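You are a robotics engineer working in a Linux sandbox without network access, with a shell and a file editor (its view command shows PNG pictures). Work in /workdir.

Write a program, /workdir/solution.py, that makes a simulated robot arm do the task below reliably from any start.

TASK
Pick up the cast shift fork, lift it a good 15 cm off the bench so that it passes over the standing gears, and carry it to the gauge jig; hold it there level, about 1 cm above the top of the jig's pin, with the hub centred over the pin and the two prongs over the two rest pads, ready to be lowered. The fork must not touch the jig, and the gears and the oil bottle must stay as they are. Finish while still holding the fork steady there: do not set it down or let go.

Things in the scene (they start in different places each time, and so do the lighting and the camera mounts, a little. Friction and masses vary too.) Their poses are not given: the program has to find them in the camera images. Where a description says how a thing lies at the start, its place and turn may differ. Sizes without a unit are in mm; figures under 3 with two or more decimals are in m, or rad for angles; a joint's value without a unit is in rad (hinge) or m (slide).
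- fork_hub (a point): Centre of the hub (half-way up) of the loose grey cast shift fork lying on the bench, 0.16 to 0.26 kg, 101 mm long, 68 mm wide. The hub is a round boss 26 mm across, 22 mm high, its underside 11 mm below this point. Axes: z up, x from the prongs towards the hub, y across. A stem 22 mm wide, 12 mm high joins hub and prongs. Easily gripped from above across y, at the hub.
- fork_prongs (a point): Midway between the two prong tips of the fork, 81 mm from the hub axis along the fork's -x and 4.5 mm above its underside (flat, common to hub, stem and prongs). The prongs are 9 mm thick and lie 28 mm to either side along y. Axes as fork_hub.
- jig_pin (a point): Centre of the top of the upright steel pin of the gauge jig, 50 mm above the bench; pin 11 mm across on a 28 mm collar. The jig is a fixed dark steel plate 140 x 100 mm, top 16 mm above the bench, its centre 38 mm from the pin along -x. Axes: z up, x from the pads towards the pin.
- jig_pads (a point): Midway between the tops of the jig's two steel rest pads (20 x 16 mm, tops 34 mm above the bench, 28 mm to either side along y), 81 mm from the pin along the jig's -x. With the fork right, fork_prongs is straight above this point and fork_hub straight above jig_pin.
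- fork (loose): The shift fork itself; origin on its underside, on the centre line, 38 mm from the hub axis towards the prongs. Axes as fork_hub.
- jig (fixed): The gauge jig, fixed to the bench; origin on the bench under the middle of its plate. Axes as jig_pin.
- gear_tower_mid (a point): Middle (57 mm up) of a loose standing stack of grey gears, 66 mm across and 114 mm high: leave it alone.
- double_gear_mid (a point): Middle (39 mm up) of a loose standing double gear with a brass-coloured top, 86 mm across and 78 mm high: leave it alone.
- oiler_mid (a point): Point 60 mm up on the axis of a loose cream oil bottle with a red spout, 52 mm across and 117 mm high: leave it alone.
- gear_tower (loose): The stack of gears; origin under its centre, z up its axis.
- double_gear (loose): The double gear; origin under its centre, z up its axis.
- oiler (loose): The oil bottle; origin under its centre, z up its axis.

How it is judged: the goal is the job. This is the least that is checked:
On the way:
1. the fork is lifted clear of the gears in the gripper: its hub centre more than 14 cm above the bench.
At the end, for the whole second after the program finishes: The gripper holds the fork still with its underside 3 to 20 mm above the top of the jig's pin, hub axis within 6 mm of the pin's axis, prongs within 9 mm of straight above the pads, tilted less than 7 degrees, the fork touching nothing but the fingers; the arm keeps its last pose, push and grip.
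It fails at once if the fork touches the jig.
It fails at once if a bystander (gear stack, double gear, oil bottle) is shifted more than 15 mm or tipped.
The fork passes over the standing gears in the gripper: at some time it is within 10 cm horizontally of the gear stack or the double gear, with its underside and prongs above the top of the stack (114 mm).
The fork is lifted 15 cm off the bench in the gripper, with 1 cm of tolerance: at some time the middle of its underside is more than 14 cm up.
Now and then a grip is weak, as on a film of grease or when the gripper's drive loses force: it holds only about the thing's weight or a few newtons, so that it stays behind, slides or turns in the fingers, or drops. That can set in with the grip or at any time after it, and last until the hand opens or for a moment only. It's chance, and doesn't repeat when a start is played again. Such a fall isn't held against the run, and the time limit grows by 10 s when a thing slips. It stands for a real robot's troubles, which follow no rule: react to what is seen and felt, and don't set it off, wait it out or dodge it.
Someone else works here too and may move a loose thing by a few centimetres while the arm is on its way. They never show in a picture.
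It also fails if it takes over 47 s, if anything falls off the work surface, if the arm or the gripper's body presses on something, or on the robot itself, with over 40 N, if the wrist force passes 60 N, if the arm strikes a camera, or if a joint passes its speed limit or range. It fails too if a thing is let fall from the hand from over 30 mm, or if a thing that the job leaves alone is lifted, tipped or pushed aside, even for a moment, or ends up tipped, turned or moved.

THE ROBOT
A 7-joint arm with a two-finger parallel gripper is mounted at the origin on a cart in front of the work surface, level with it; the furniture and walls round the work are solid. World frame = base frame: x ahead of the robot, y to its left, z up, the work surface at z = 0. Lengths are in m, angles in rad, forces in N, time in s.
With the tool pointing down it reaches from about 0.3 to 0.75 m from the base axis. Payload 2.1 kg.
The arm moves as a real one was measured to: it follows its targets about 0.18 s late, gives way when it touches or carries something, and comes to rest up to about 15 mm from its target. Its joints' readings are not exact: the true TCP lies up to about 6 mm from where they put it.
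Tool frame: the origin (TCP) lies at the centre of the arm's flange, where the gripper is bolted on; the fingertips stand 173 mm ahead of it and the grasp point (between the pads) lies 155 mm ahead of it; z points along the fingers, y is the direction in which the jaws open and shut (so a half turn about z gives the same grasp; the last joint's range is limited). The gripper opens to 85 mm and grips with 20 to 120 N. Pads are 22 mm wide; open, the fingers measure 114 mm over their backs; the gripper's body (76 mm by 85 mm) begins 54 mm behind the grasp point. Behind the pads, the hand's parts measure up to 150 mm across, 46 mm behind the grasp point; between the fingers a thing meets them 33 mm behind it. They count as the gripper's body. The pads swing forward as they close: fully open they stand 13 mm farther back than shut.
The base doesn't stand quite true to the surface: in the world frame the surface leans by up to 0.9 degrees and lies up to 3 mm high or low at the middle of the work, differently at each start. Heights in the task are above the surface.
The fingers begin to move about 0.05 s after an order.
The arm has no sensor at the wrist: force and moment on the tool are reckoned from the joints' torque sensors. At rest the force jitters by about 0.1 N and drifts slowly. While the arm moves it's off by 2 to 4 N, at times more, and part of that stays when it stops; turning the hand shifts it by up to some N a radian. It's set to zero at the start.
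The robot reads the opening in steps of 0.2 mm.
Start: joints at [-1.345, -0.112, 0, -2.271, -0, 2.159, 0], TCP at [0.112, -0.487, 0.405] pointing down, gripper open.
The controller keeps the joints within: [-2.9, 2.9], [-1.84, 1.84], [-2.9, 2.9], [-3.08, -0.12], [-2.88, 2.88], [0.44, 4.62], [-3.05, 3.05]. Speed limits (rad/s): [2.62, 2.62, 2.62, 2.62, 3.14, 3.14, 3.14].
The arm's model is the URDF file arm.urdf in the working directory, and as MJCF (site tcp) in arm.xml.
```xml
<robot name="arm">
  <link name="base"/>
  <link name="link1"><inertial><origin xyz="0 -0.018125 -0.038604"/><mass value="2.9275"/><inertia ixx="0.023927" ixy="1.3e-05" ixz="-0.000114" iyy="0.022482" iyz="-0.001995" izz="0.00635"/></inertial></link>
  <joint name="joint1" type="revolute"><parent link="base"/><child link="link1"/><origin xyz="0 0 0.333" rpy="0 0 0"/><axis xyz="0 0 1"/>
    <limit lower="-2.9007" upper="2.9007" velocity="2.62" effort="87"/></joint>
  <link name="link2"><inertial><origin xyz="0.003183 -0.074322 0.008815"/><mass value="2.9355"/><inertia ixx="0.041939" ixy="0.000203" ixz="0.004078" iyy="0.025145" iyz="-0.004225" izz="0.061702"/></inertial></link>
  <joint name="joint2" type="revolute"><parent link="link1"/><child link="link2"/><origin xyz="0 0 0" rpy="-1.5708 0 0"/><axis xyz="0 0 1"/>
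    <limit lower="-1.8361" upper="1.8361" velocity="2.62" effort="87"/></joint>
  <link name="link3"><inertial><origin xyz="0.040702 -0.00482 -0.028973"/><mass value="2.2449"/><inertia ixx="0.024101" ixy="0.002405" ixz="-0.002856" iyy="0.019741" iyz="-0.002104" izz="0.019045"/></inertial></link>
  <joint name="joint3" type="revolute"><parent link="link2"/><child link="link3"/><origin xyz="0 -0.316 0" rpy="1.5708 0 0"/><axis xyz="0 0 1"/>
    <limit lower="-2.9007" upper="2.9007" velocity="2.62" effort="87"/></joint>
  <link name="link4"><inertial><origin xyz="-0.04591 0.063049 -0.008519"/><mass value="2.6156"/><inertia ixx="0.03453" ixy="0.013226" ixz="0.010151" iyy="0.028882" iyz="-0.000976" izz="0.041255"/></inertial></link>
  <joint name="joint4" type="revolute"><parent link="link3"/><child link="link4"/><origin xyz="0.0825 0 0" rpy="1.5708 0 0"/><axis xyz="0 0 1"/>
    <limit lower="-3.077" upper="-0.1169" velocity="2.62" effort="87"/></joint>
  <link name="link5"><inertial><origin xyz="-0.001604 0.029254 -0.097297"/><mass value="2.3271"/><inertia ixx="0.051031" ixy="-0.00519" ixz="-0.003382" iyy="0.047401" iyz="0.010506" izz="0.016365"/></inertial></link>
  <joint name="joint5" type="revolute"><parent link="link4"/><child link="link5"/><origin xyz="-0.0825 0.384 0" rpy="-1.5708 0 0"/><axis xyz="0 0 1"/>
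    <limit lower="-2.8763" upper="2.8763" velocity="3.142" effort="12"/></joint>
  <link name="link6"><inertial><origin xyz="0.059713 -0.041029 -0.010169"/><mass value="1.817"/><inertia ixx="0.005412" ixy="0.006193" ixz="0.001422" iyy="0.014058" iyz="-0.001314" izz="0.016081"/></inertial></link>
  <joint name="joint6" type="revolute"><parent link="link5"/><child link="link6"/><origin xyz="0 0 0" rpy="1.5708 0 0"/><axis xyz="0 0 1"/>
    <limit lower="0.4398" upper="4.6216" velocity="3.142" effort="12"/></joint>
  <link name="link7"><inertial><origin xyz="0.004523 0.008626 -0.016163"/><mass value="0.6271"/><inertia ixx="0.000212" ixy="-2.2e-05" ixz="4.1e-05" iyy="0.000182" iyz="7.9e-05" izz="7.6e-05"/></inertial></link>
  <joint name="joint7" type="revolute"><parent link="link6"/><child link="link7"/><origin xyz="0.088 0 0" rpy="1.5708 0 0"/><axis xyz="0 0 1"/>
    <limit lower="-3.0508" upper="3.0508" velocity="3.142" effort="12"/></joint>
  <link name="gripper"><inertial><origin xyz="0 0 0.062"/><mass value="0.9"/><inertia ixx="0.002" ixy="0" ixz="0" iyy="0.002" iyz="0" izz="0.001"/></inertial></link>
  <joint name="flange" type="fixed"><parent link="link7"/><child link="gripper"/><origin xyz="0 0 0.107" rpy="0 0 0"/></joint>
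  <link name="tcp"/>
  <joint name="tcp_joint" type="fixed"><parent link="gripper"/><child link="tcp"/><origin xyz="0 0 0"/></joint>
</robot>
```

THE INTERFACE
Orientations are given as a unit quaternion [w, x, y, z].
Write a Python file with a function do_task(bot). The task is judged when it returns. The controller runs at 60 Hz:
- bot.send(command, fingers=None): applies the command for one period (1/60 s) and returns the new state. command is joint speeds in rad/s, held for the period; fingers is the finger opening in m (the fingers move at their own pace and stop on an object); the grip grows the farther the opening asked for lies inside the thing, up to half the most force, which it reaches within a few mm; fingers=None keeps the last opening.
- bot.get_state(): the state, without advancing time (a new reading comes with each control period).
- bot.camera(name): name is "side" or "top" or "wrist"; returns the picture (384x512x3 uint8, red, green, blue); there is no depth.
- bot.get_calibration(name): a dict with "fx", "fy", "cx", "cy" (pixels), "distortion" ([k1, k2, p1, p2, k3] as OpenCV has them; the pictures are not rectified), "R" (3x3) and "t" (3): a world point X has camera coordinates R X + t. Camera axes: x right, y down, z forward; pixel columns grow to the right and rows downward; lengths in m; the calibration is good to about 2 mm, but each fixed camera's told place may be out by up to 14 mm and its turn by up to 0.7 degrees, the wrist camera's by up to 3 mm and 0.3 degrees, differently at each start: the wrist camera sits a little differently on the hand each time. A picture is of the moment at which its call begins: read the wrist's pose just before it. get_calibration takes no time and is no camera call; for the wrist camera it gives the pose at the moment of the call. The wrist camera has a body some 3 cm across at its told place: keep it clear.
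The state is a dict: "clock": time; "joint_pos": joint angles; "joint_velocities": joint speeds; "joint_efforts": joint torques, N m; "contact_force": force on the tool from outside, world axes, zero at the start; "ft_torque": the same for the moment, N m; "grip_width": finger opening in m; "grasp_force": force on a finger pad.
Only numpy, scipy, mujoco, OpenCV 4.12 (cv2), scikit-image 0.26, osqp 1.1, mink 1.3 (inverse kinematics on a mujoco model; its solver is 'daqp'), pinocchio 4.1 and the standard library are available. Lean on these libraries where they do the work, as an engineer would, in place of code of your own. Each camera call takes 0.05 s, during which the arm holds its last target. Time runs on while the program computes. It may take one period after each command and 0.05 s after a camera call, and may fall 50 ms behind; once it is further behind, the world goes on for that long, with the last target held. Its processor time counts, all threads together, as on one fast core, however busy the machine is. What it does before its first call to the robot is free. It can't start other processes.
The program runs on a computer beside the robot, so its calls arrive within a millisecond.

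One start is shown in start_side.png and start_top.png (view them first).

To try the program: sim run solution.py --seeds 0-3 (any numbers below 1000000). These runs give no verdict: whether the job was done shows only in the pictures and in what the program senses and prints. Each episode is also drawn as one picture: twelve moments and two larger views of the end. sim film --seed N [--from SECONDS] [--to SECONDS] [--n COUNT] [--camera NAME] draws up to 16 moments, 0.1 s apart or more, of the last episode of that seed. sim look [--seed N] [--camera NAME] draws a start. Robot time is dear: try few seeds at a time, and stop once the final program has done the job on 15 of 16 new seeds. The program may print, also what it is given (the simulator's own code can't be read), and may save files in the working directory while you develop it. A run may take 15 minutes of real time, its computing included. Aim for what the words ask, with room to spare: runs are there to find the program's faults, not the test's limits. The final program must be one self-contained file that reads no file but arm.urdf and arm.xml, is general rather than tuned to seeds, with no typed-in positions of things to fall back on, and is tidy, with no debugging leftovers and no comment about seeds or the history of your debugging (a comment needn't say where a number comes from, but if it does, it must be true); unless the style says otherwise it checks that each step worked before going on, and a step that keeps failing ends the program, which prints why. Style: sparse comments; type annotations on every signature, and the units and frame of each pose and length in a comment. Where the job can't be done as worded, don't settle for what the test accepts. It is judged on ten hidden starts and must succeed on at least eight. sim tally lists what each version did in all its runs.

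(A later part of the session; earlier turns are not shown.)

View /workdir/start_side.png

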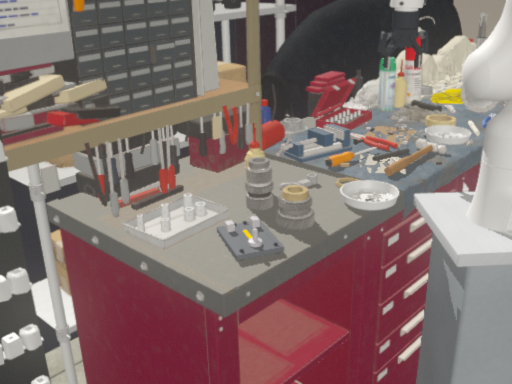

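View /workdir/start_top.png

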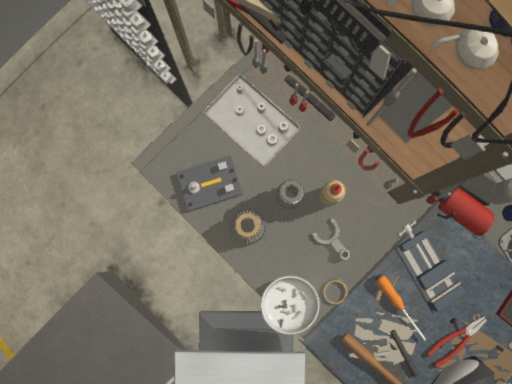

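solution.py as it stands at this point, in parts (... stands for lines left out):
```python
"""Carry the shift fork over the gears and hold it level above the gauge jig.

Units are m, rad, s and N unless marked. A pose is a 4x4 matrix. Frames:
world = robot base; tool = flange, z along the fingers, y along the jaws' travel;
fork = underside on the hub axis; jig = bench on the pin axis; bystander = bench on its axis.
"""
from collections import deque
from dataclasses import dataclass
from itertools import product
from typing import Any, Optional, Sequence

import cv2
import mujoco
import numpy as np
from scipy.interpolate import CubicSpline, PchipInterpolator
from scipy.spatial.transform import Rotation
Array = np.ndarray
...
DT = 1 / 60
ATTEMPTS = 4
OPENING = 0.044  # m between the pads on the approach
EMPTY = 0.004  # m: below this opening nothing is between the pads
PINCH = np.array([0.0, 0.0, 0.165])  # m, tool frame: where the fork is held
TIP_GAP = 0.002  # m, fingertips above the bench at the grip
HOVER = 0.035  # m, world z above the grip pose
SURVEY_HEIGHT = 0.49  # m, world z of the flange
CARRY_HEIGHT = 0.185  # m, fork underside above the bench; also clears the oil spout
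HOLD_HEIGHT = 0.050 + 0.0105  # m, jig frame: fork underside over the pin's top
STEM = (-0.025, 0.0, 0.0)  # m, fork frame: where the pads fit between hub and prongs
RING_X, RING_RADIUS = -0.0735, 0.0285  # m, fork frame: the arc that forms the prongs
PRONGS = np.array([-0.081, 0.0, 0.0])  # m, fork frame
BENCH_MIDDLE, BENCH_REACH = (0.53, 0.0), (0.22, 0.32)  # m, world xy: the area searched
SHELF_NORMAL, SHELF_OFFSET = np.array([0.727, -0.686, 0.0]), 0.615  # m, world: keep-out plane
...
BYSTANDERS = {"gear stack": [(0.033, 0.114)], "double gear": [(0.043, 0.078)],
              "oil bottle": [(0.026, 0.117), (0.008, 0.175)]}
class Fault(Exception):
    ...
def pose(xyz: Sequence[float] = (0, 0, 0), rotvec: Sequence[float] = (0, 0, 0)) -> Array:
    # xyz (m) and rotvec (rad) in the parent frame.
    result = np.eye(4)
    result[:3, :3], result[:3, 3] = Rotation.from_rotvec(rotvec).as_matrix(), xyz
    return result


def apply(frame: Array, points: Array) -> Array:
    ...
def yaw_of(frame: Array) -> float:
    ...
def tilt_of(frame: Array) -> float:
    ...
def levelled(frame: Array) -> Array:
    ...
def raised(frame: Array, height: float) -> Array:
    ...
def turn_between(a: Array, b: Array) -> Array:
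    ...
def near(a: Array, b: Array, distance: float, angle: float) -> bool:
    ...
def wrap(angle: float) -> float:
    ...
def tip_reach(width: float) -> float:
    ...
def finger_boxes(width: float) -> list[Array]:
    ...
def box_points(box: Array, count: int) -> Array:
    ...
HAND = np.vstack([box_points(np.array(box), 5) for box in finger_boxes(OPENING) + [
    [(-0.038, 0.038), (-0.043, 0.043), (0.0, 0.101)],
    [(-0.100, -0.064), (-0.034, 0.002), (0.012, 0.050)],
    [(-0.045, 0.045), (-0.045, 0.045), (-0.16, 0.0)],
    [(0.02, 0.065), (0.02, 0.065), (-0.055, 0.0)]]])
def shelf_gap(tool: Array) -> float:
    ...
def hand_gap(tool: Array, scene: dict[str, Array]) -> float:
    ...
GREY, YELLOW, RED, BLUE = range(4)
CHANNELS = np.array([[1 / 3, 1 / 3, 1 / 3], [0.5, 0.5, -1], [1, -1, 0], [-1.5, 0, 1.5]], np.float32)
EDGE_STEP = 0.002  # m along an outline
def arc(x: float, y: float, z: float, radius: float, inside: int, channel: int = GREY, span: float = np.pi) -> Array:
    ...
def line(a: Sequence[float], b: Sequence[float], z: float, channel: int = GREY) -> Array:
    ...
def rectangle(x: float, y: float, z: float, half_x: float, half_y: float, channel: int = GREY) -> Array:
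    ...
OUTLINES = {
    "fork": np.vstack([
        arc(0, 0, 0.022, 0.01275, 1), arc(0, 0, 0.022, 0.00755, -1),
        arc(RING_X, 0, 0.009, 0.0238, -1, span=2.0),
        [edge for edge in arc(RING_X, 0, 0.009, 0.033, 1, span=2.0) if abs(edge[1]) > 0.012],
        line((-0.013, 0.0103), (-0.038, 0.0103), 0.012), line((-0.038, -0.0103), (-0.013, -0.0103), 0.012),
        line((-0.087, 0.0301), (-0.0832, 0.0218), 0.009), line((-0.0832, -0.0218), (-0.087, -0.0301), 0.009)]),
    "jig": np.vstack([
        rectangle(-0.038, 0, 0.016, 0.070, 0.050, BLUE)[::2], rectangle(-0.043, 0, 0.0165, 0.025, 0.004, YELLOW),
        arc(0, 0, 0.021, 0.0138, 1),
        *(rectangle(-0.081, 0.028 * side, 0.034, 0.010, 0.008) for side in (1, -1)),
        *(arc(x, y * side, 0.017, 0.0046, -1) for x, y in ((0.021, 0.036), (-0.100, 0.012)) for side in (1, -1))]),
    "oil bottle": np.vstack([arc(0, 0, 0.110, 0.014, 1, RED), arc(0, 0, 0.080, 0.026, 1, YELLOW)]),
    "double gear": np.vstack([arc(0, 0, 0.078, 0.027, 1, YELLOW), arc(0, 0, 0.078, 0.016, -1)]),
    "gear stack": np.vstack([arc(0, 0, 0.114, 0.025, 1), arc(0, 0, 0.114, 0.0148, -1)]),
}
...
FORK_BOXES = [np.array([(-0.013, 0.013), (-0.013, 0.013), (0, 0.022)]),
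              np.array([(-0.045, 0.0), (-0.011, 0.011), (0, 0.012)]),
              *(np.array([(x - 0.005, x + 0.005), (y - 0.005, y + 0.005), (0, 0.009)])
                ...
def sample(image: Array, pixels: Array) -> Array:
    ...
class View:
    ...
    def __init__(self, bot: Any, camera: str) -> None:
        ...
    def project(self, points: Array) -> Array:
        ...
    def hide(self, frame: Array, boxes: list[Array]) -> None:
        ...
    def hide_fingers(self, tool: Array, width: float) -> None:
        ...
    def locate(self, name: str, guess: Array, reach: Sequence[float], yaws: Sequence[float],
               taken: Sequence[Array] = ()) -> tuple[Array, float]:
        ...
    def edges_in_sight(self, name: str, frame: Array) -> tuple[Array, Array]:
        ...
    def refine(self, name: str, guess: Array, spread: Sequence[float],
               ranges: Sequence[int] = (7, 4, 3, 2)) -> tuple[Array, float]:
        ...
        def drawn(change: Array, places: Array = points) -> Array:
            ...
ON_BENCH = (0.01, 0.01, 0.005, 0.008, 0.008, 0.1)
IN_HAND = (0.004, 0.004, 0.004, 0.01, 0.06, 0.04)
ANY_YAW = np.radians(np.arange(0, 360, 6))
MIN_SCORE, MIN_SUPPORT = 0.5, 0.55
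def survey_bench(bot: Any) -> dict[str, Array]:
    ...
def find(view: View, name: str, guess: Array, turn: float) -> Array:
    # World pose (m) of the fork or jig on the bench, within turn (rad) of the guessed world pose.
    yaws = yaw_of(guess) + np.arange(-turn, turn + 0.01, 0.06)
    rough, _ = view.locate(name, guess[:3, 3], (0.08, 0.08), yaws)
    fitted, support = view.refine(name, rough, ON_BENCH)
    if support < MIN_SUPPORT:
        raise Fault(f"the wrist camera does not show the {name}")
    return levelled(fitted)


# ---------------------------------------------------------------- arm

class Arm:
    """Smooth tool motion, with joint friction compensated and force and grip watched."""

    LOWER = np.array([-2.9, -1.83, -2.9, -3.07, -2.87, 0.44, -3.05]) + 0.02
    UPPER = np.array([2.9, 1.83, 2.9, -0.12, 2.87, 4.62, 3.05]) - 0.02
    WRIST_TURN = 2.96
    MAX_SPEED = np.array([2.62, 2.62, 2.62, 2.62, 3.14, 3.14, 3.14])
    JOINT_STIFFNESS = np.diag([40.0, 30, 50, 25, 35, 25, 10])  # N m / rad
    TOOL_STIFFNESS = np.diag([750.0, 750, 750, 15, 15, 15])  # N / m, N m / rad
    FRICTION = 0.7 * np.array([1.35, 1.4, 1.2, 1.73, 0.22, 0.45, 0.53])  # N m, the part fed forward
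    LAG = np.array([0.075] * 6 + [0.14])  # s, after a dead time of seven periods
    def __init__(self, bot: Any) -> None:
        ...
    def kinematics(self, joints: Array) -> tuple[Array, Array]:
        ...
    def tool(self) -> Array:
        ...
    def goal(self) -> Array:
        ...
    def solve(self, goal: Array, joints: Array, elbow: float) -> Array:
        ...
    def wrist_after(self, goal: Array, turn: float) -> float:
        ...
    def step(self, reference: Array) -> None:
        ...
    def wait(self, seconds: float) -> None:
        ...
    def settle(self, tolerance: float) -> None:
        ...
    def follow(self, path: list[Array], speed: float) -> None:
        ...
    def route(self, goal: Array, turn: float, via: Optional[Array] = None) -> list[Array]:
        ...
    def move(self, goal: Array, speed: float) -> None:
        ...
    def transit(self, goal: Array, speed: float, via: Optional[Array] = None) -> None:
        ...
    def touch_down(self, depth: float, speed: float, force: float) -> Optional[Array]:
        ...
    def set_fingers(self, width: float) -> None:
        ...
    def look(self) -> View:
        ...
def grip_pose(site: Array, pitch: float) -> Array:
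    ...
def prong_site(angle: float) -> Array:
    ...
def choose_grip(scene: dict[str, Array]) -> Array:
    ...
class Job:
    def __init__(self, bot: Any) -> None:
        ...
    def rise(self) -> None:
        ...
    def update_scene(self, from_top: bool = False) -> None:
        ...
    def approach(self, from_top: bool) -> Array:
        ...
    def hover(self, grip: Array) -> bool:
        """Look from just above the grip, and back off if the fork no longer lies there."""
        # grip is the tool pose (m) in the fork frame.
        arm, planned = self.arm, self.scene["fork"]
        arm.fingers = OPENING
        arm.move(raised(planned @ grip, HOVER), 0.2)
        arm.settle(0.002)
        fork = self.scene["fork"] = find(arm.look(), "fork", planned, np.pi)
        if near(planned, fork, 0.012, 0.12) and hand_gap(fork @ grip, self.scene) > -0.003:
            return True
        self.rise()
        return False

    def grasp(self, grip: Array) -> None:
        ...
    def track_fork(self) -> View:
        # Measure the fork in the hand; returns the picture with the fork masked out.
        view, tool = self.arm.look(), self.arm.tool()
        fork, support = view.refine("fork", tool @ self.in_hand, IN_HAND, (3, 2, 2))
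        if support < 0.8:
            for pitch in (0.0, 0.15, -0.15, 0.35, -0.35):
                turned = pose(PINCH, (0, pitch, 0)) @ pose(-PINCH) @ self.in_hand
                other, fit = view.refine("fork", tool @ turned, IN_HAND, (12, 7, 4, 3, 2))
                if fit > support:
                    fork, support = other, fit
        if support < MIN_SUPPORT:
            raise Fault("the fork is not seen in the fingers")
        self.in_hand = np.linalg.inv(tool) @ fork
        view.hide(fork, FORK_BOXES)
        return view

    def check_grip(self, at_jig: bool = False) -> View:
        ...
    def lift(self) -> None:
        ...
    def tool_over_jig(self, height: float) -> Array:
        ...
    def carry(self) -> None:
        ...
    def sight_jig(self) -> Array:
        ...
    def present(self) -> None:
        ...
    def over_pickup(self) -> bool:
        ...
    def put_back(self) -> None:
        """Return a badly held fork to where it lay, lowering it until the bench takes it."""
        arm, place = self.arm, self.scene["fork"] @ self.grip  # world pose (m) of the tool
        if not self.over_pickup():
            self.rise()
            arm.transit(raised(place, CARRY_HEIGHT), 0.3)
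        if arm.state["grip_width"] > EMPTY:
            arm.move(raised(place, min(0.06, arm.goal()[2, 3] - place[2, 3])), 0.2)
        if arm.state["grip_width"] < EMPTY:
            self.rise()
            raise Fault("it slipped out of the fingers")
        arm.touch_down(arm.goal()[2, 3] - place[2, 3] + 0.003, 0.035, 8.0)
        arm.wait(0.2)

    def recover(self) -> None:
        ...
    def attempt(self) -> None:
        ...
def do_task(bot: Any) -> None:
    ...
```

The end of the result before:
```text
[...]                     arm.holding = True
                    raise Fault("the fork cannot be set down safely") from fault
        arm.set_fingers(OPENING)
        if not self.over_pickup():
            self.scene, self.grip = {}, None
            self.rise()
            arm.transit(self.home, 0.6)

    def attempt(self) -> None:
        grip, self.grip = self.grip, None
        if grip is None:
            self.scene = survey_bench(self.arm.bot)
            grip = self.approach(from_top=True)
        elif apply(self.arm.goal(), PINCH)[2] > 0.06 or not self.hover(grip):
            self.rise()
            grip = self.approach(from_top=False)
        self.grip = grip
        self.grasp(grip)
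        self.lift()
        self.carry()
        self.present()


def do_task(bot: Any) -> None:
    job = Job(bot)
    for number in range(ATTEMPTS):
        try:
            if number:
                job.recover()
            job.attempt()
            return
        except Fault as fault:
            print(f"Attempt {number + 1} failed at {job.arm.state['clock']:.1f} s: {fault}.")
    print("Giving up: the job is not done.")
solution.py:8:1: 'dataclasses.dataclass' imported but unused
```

```bash
cd /workdir; f=$(sim film --seed 109 --from 9 --to 22 --n 12 --camera wrist | grep -o '/workdir.*png'); cp $f m.png; f=$(sim film --seed 115 --from 9.6 --to 11.8 --n 12 --camera wrist | grep -o '/workdir.*png'); cp $f m2.png
```

View /workdir/m.png

View /workdir/m2.png

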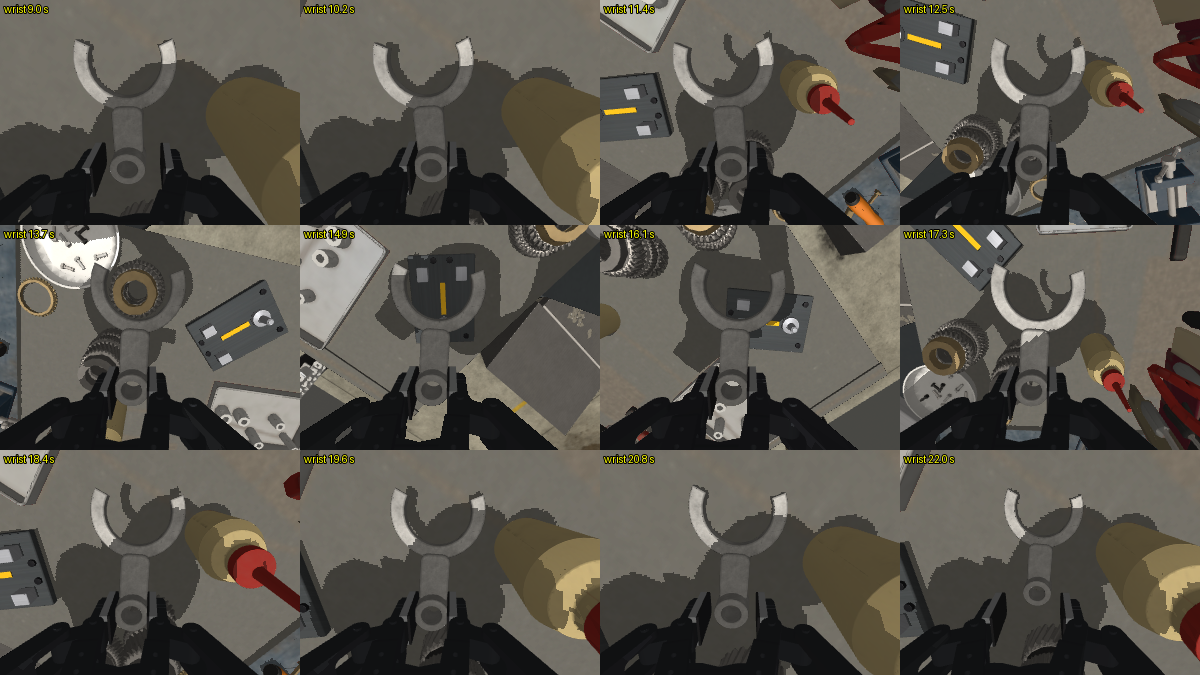

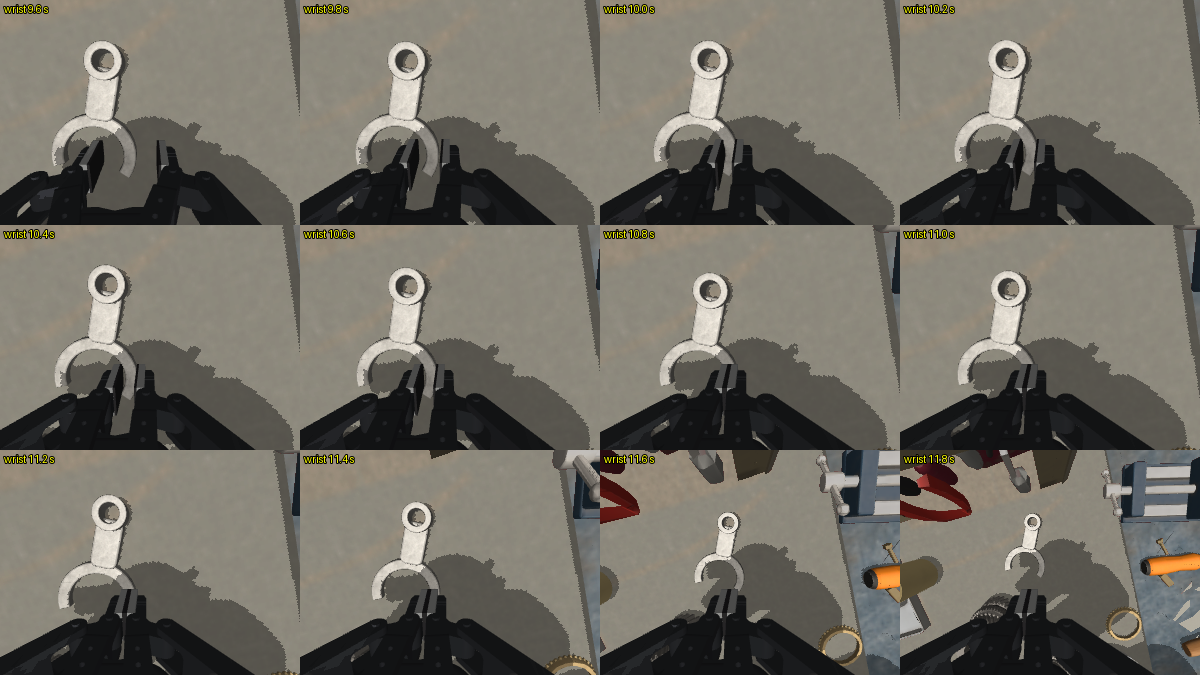

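```bash
cd /workdir; python3 - <<'E'
s=open('solution.py').read()
def R(a,b):
    global s
    assert s.count(a)==1,a
    s=s.replace(a,b)
R("from dataclasses import dataclass\n","")
a=s.index("        if support < 0.8:\n");b=s.index('        if support < MIN_SUPPORT:\n            raise Fault("the fork is not seen')
s=s[:a]+'''        for pitch, swivel in product((0.0, 0.15, -0.15, 0.33, -0.33), (0.0, 0.08, -0.08, 0.16, -0.16)):  # rad, tool frame
            if support >= 0.8:
                break
            turned = pose(PINCH, (0, pitch, swivel)) @ pose(-PINCH) @ self.in_hand
            other, fit = view.refine("fork", tool @ turned, IN_HAND, (12, 7, 4, 3, 2))
            if fit > support:
                fork, support = other, fit
'''+s[b:]
R('''            self.rise()
            raise Fault("it slipped''','''            raise Fault("it slipped''')
R('''    result = np.eye(4)''','''    result = np.eye(4)''')
R("WRIST_TURN = 2.96","WRIST_TURN = 2.96  # rad, the last joint's usable range")
open('solution.py','w').write(s)
E
python3 -m pyflakes solution.py; sim run solution.py --seeds 109,200-207 | grep -v drawn
```

```text
seed 109: ran (19.51 s, 0.54 s of it while the program computed)
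  peaks (forces smoothed over 0.04 s; joint_speed as a share of its limit): {'wrist_N': 8.19, 'joint_speed': 0.63}
  printed:
    Holding the fork over the jig: hub 1.8 mm and prongs 1.8 mm from their places, tilt 0.9 degrees.
seed 200: ran (22.31 s, 0.53 s of it while the program computed)
  peaks (forces smoothed over 0.04 s; joint_speed as a share of its limit): {'wrist_N': 8.6, 'joint_speed': 0.64}
  printed:
    Holding the fork over the jig: hub 1.1 mm and prongs 0.7 mm from their places, tilt 0.7 degrees.
seed 201: ran (21.37 s, 0.61 s of it while the program computed)
  peaks (forces smoothed over 0.04 s; joint_speed as a share of its limit): {'wrist_N': 5.48, 'joint_speed': 0.64}
  printed:
    Holding the fork over the jig: hub 0.7 mm and prongs 0.7 mm from their places, tilt 0.6 degrees.
seed 202: ran (33.34 s, 0.57 s of it while the program computed)
  peaks (forces smoothed over 0.04 s; joint_speed as a share of its limit): {'wrist_N': 5.73, 'joint_speed': 0.57}
  printed:
    Attempt 1 failed at 10.7 s: the fork has moved in the fingers.
    Holding the fork over the jig: hub 1.6 mm and prongs 1.7 mm from their places, tilt 0.7 degrees.
seed 203: ran (20.72 s, 0.5 s of it while the program computed)
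  peaks (forces smoothed over 0.04 s; joint_speed as a share of its limit): {'wrist_N': 7.35, 'joint_speed': 0.58}; upsets: ['fork was moved 23 mm at 3.6 s']
  printed:
    Holding the fork over the jig: hub 1.9 mm and prongs 1.6 mm from their places, tilt 1.0 degrees.
seed 204: ran (27.12 s, 0.51 s of it while the program computed)
  peaks (forces smoothed over 0.04 s; joint_speed as a share of its limit): {'wrist_N': 5.74, 'joint_speed': 0.58}
  printed:
    Attempt 1 failed at 11.1 s: the fork slipped out of the fingers.
    Holding the fork over the jig: hub 1.2 mm and prongs 1.2 mm from their places, tilt 0.3 degrees.
seed 205: ran (19.45 s, 0.55 s of it while the program computed)
  peaks (forces smoothed over 0.04 s; joint_speed as a share of its limit): {'wrist_N': 4.86, 'joint_speed': 0.6}; upsets: ['fork was moved 21 mm at 3.5 s']
  printed:
    Holding the fork over the jig: hub 2.0 mm and prongs 1.9 mm from their places, tilt 0.5 degrees.
seed 206: ran (20.61 s, 0.53 s of it while the program computed)
  peaks (forces smoothed over 0.04 s; joint_speed as a share of its limit): {'wrist_N': 7.4, 'joint_speed': 0.57}; upsets: ['fork was moved 22 mm at 3.6 s']
  printed:
    Holding the fork over the jig: hub 1.3 mm and prongs 1.2 mm from their places, tilt 0.9 degrees.
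seed 207: ran (20.14 s, 0.51 s of it while the program computed)
  peaks (forces smoothed over 0.04 s; joint_speed as a share of its limit): {'wrist_N': 5.5, 'joint_speed': 0.64}; upsets: ['fork was moved 16 mm at 3.3 s']
  printed:
    Holding the fork over the jig: hub 0.9 mm and prongs 0.7 mm from their places, tilt 0.4 degrees.
9 run
```

```bash
cd /workdir; sim run solution.py --seeds 208-215 | grep -v drawn; python3 -c "
import cv2,glob,numpy as np
T=[cv2.resize(cv2.imread(glob.glob(f'pics/film_*_{s}.png')[-1])[675:],(660,250),interpolation=cv2.INTER_AREA) for s in range(200,216)]
T+=[T[0]*0]*2
cv2.imwrite('m.png',np.vstack([np.hstack(T[i:i+3]) for i in range(0,18,3)]))"
a=$(sim film --seed 202 --from 9.6 --to 12.4 --n 8 --camera wrist | grep -o '/workdir.*png'); b=$(sim film --seed 204 --from 10.1 --to 11.5 --n 8 --camera wrist | grep -o '/workdir.*png'); python3 -c "
import cv2,numpy as np;cv2.imwrite('m2.png',np.vstack([cv2.imread('$a'),cv2.imread('$b')]))"; sim tally
```

View /workdir/m.png

View /workdir/m2.png

```text
seed 208: ran (20.24 s, 0.57 s of it while the program computed)
  peaks (forces smoothed over 0.04 s; joint_speed as a share of its limit): {'wrist_N': 5.19, 'joint_speed': 0.55}
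  printed:
    Holding the fork over the jig: hub 2.1 mm and prongs 2.1 mm from their places, tilt 0.7 degrees.
seed 209: ran (19.17 s, 0.55 s of it while the program computed)
  peaks (forces smoothed over 0.04 s; joint_speed as a share of its limit): {'wrist_N': 6.06, 'joint_speed': 0.63}
  printed:
    Holding the fork over the jig: hub 1.1 mm and prongs 1.3 mm from their places, tilt 0.6 degrees.
seed 210: ran (21.06 s, 0.57 s of it while the program computed)
  peaks (forces smoothed over 0.04 s; joint_speed as a share of its limit): {'wrist_N': 5.61, 'joint_speed': 0.56}; upsets: ['fork was moved 23 mm at 3.0 s']
  printed:
    Holding the fork over the jig: hub 1.5 mm and prongs 1.5 mm from their places, tilt 0.8 degrees.
seed 211: ran (20.52 s, 0.56 s of it while the program computed)
  peaks (forces smoothed over 0.04 s; joint_speed as a share of its limit): {'wrist_N': 6.06, 'joint_speed': 0.59}; upsets: ['fork was moved 22 mm at 4.2 s']
  printed:
    Holding the fork over the jig: hub 1.6 mm and prongs 1.1 mm from their places, tilt 0.7 degrees.
seed 212: ran (18.08 s, 0.5 s of it while the program computed)
  peaks (forces smoothed over 0.04 s; joint_speed as a share of its limit): {'wrist_N': 10.06, 'joint_speed': 0.53}
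  printed:
    Holding the fork over the jig: hub 1.5 mm and prongs 1.6 mm from their places, tilt 0.7 degrees.
seed 213: ran (17.83 s, 1.97 s of it while the program computed)
  peaks (forces smoothed over 0.04 s; joint_speed as a share of its limit): {'wrist_N': 2.69, 'joint_speed': 0.57}
  printed:
    Attempt 1 failed at 2.5 s: there is no room for the hand beside the fork.
    Attempt 2 failed at 7.2 s: there is no room for the hand beside the fork.
    Attempt 3 failed at 11.8 s: there is no room for the hand beside the fork.
    Attempt 4 failed at 16.5 s: there is no room for the hand beside the fork.
    Giving up: the job is not done.
seed 214: ran (36.67 s, 0.5 s of it while the program computed)
  peaks (forces smoothed over 0.04 s; joint_speed as a share of its limit): {'wrist_N': 10.4, 'joint_speed': 0.57}; upsets: ['fork was moved 24 mm at 3.4 s']
  printed:
    Attempt 1 failed at 12.3 s: the fork has moved in the fingers.
    Holding the fork over the jig: hub 1.8 mm and prongs 1.4 mm from their places, tilt 0.6 degrees.
seed 215: ran (22.12 s, 0.5 s of it while the program computed)
  peaks (forces smoothed over 0.04 s; joint_speed as a share of its limit): {'wrist_N': 8.21, 'joint_speed': 0.59}; upsets: ['fork was moved 25 mm at 3.3 s']
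  printed:
    Holding the fork over the jig: hub 1.6 mm and prongs 1.6 mm from their places, tilt 0.5 degrees.
8 run
version 1, probe.py: 1 runs, on seeds 1; peak wrist force 0 N, highest fall 0 mm, largest shift of a thing to be left alone 0 mm
version 2, probe.py: 1 runs, on seeds 1; peak wrist force 1 N, highest fall 0 mm, largest shift of a thing to be left alone 0 mm
version 3, dbg.py: 2 runs, on seeds 0-1; peak wrist force 6 N, highest fall 0 mm, largest shift of a thing to be left alone 0 mm
version 4, dbg.py: 13 runs, on seeds 0,9-10,16,23,31-38; peak wrist force 10 N, highest fall 0 mm, largest shift of a thing to be left alone 0 mm
version 5, dbg.py: 2 runs, on seeds 35,37; peak wrist force 10 N, highest fall 0 mm, largest shift of a thing to be left alone 0 mm
version 6, inj.py: 2 runs, on seeds 36-37; peak wrist force 19 N, highest fall 1 mm, largest shift of a thing to be left alone 0 mm
version 7, solution.py: 16 runs, on seeds 100-115; peak wrist force 10 N, highest fall 0 mm, largest shift of a thing to be left alone 0 mm
version 8, solution.py as it stands: 17 runs, on seeds 109,200-215; peak wrist force 10 N, highest fall 0 mm, largest shift of a thing to be left alone 0 mm
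```

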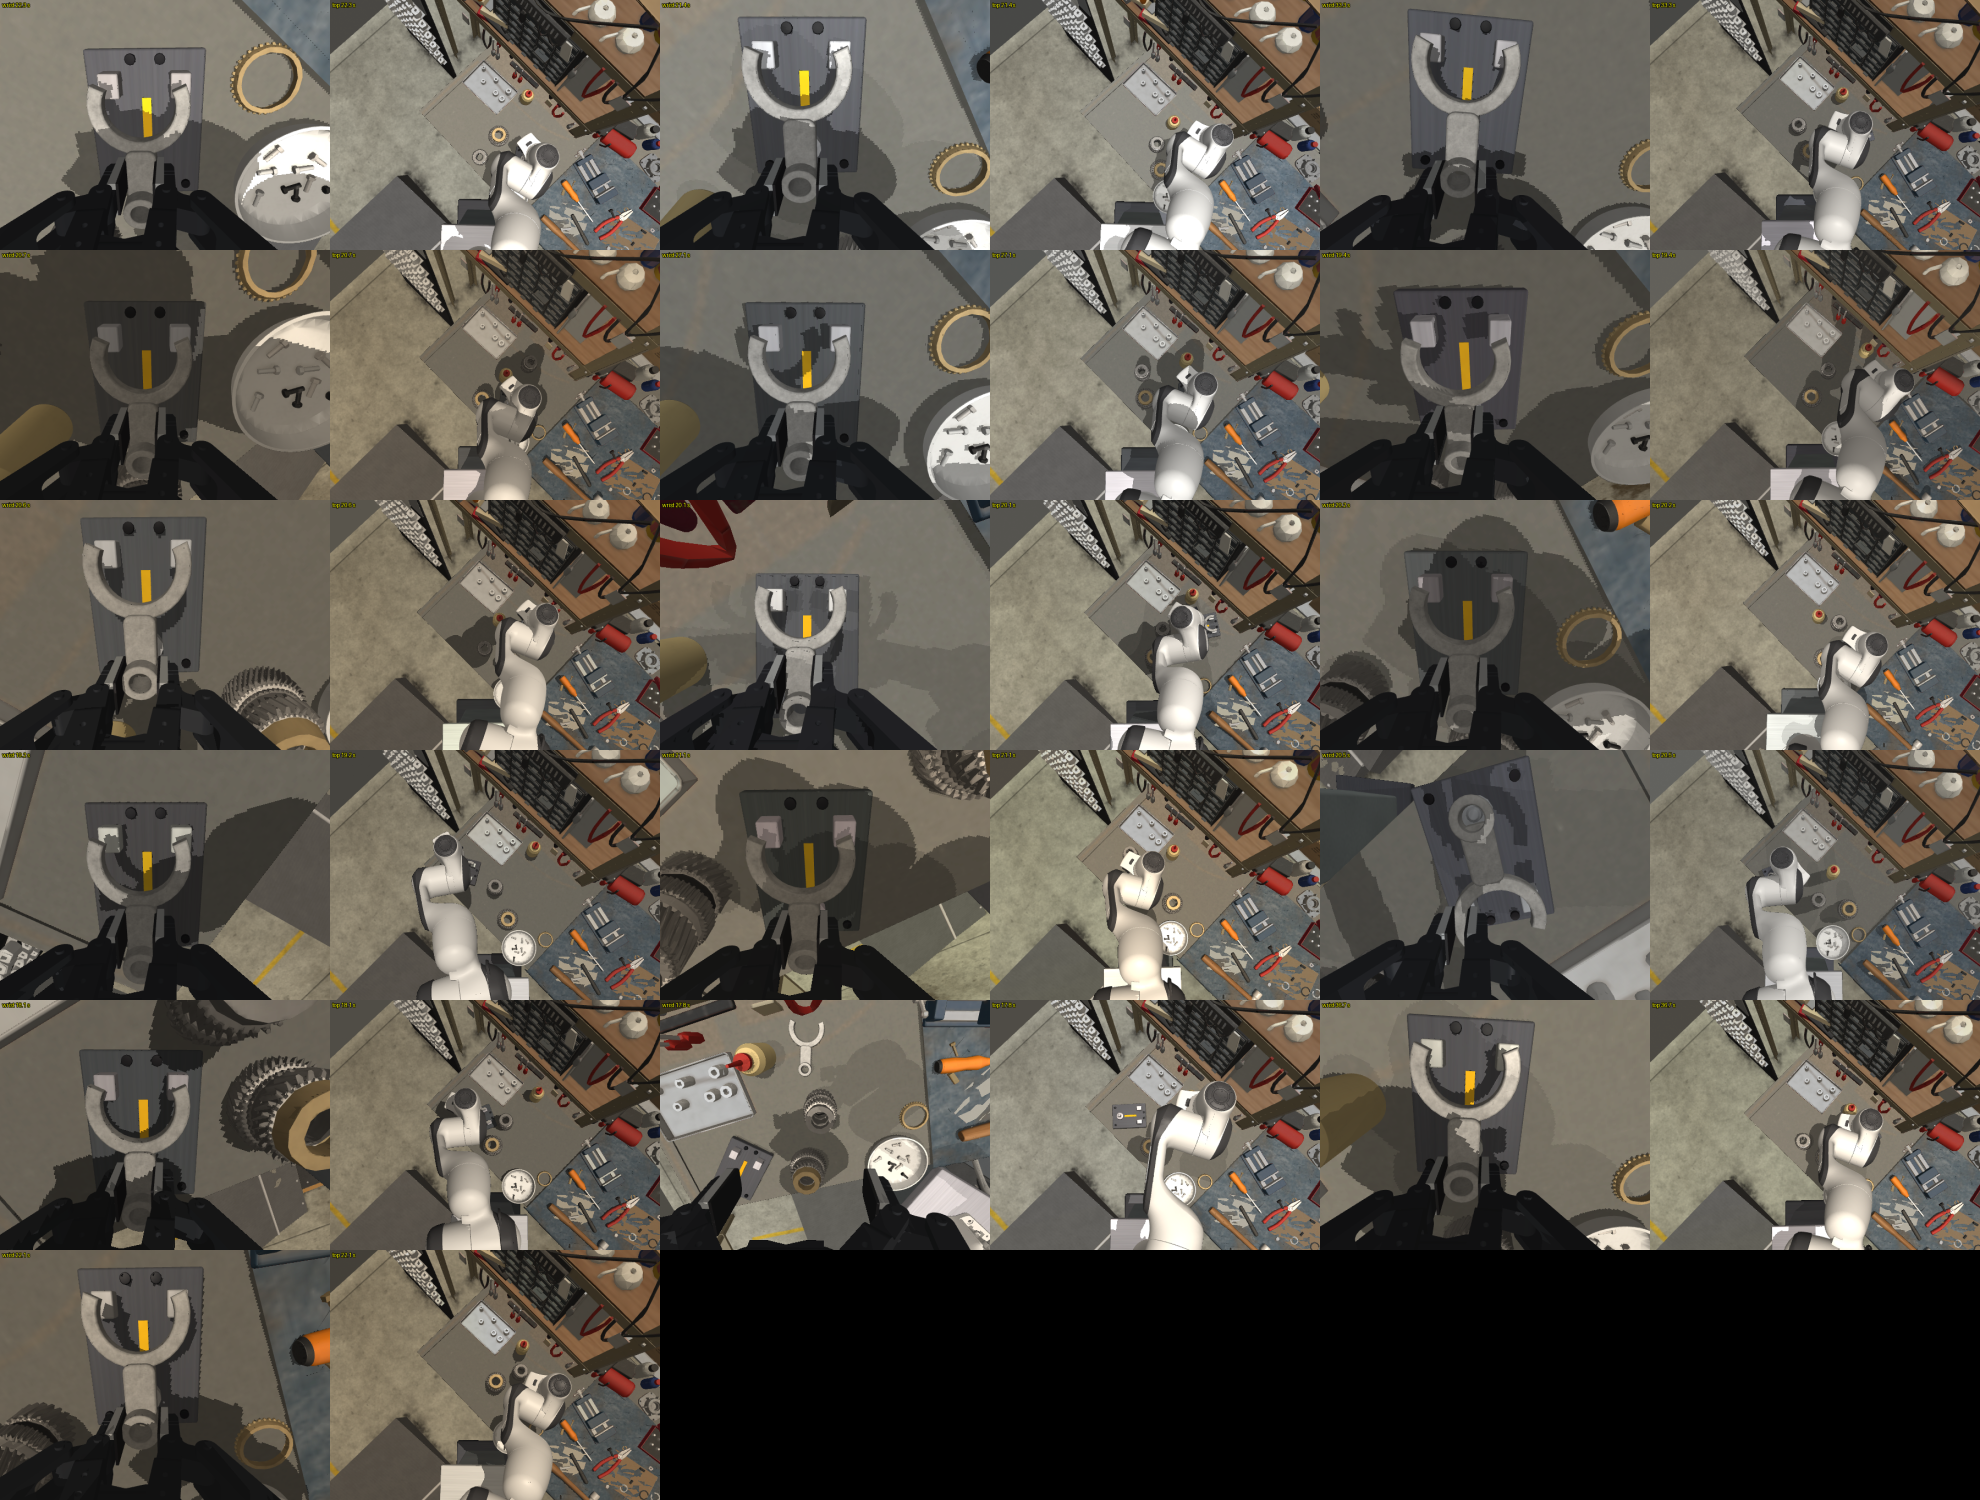

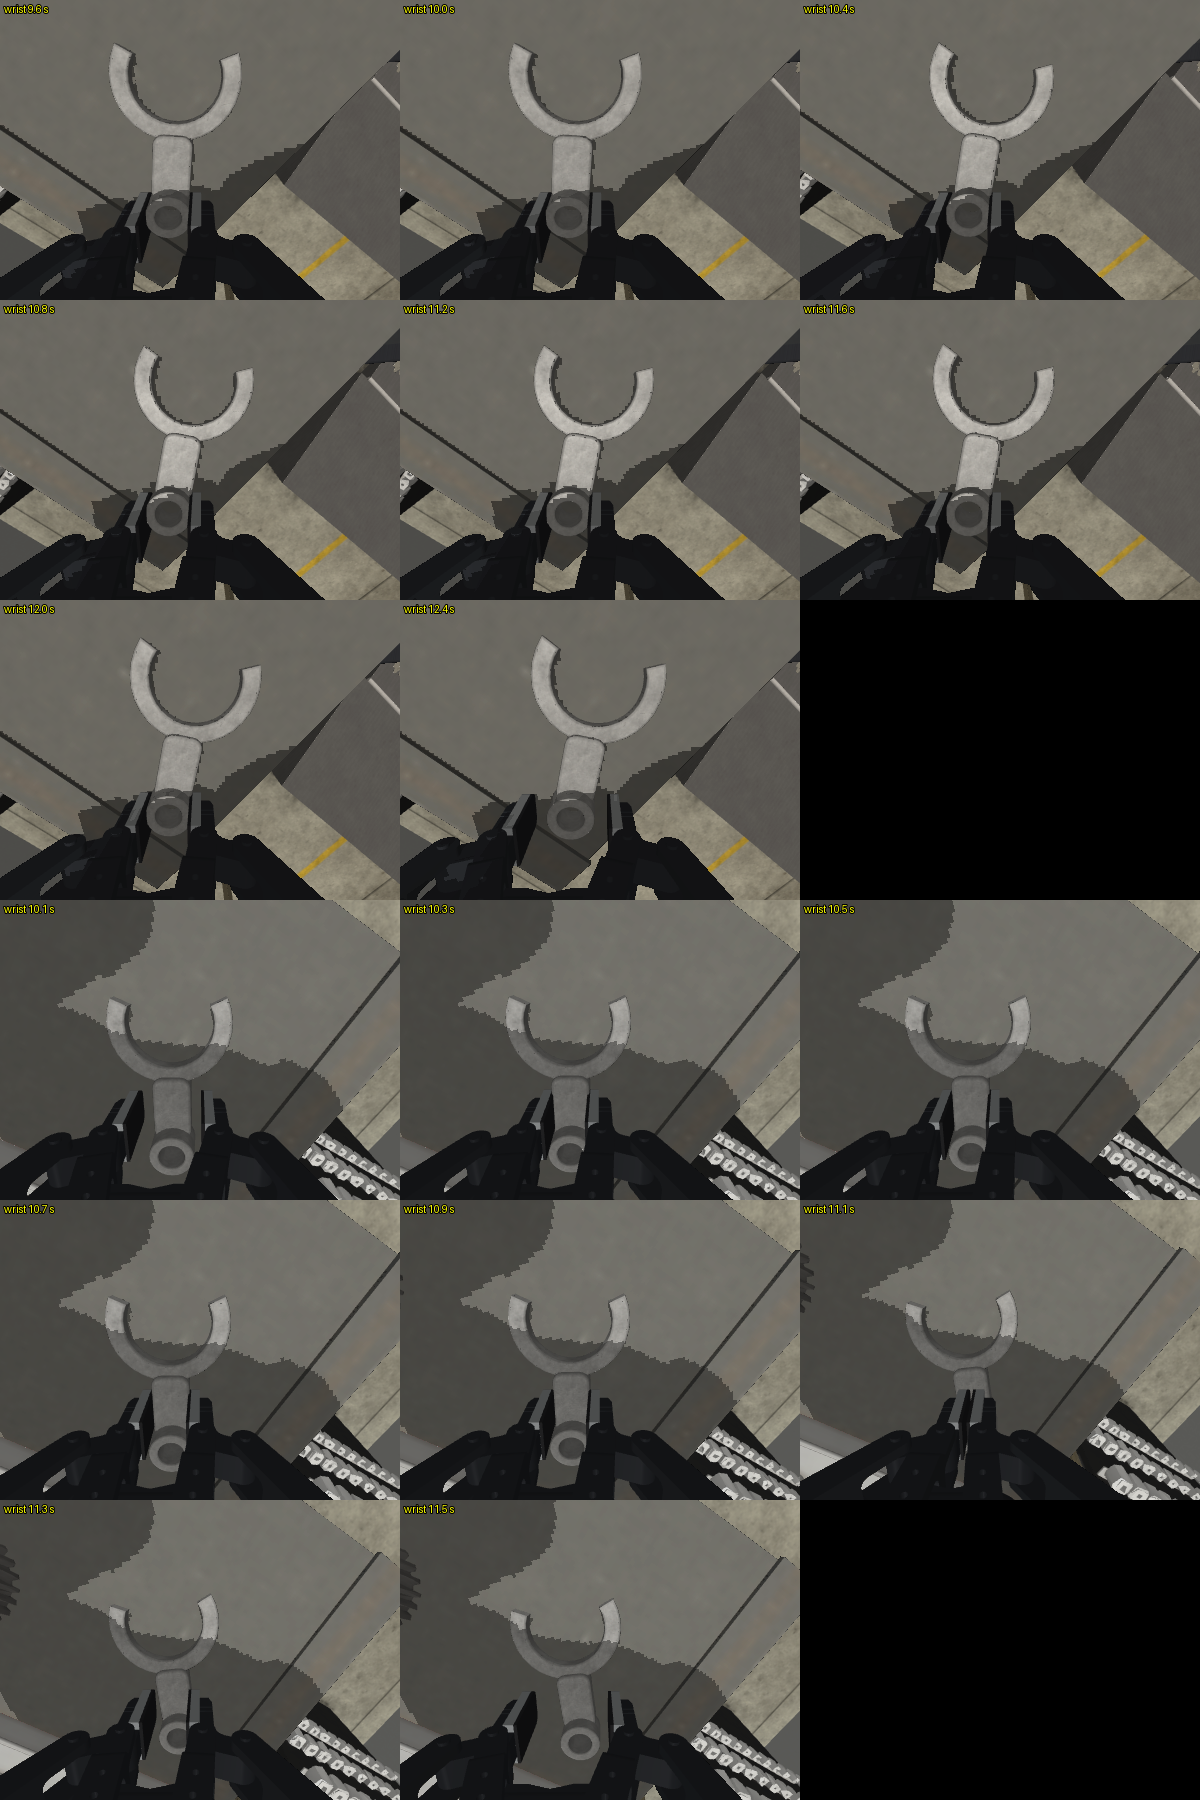

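```bash
cd /workdir; rm -rf d __pycache__ probe.py an.py loc.py off.py kin.py t.py tl.py show.py dbg.py inj.py hook.txt re.py.txt m.png m2.png; ls; sim tally | tail -1
```

```text
arm.urdf
arm.xml
pics
solution.py
start_side.png
start_top.png
version 8, solution.py as it stands: 17 runs, on seeds 109,200-215; peak wrist force 10 N, highest fall 0 mm, largest shift of a thing to be left alone 0 mm
```

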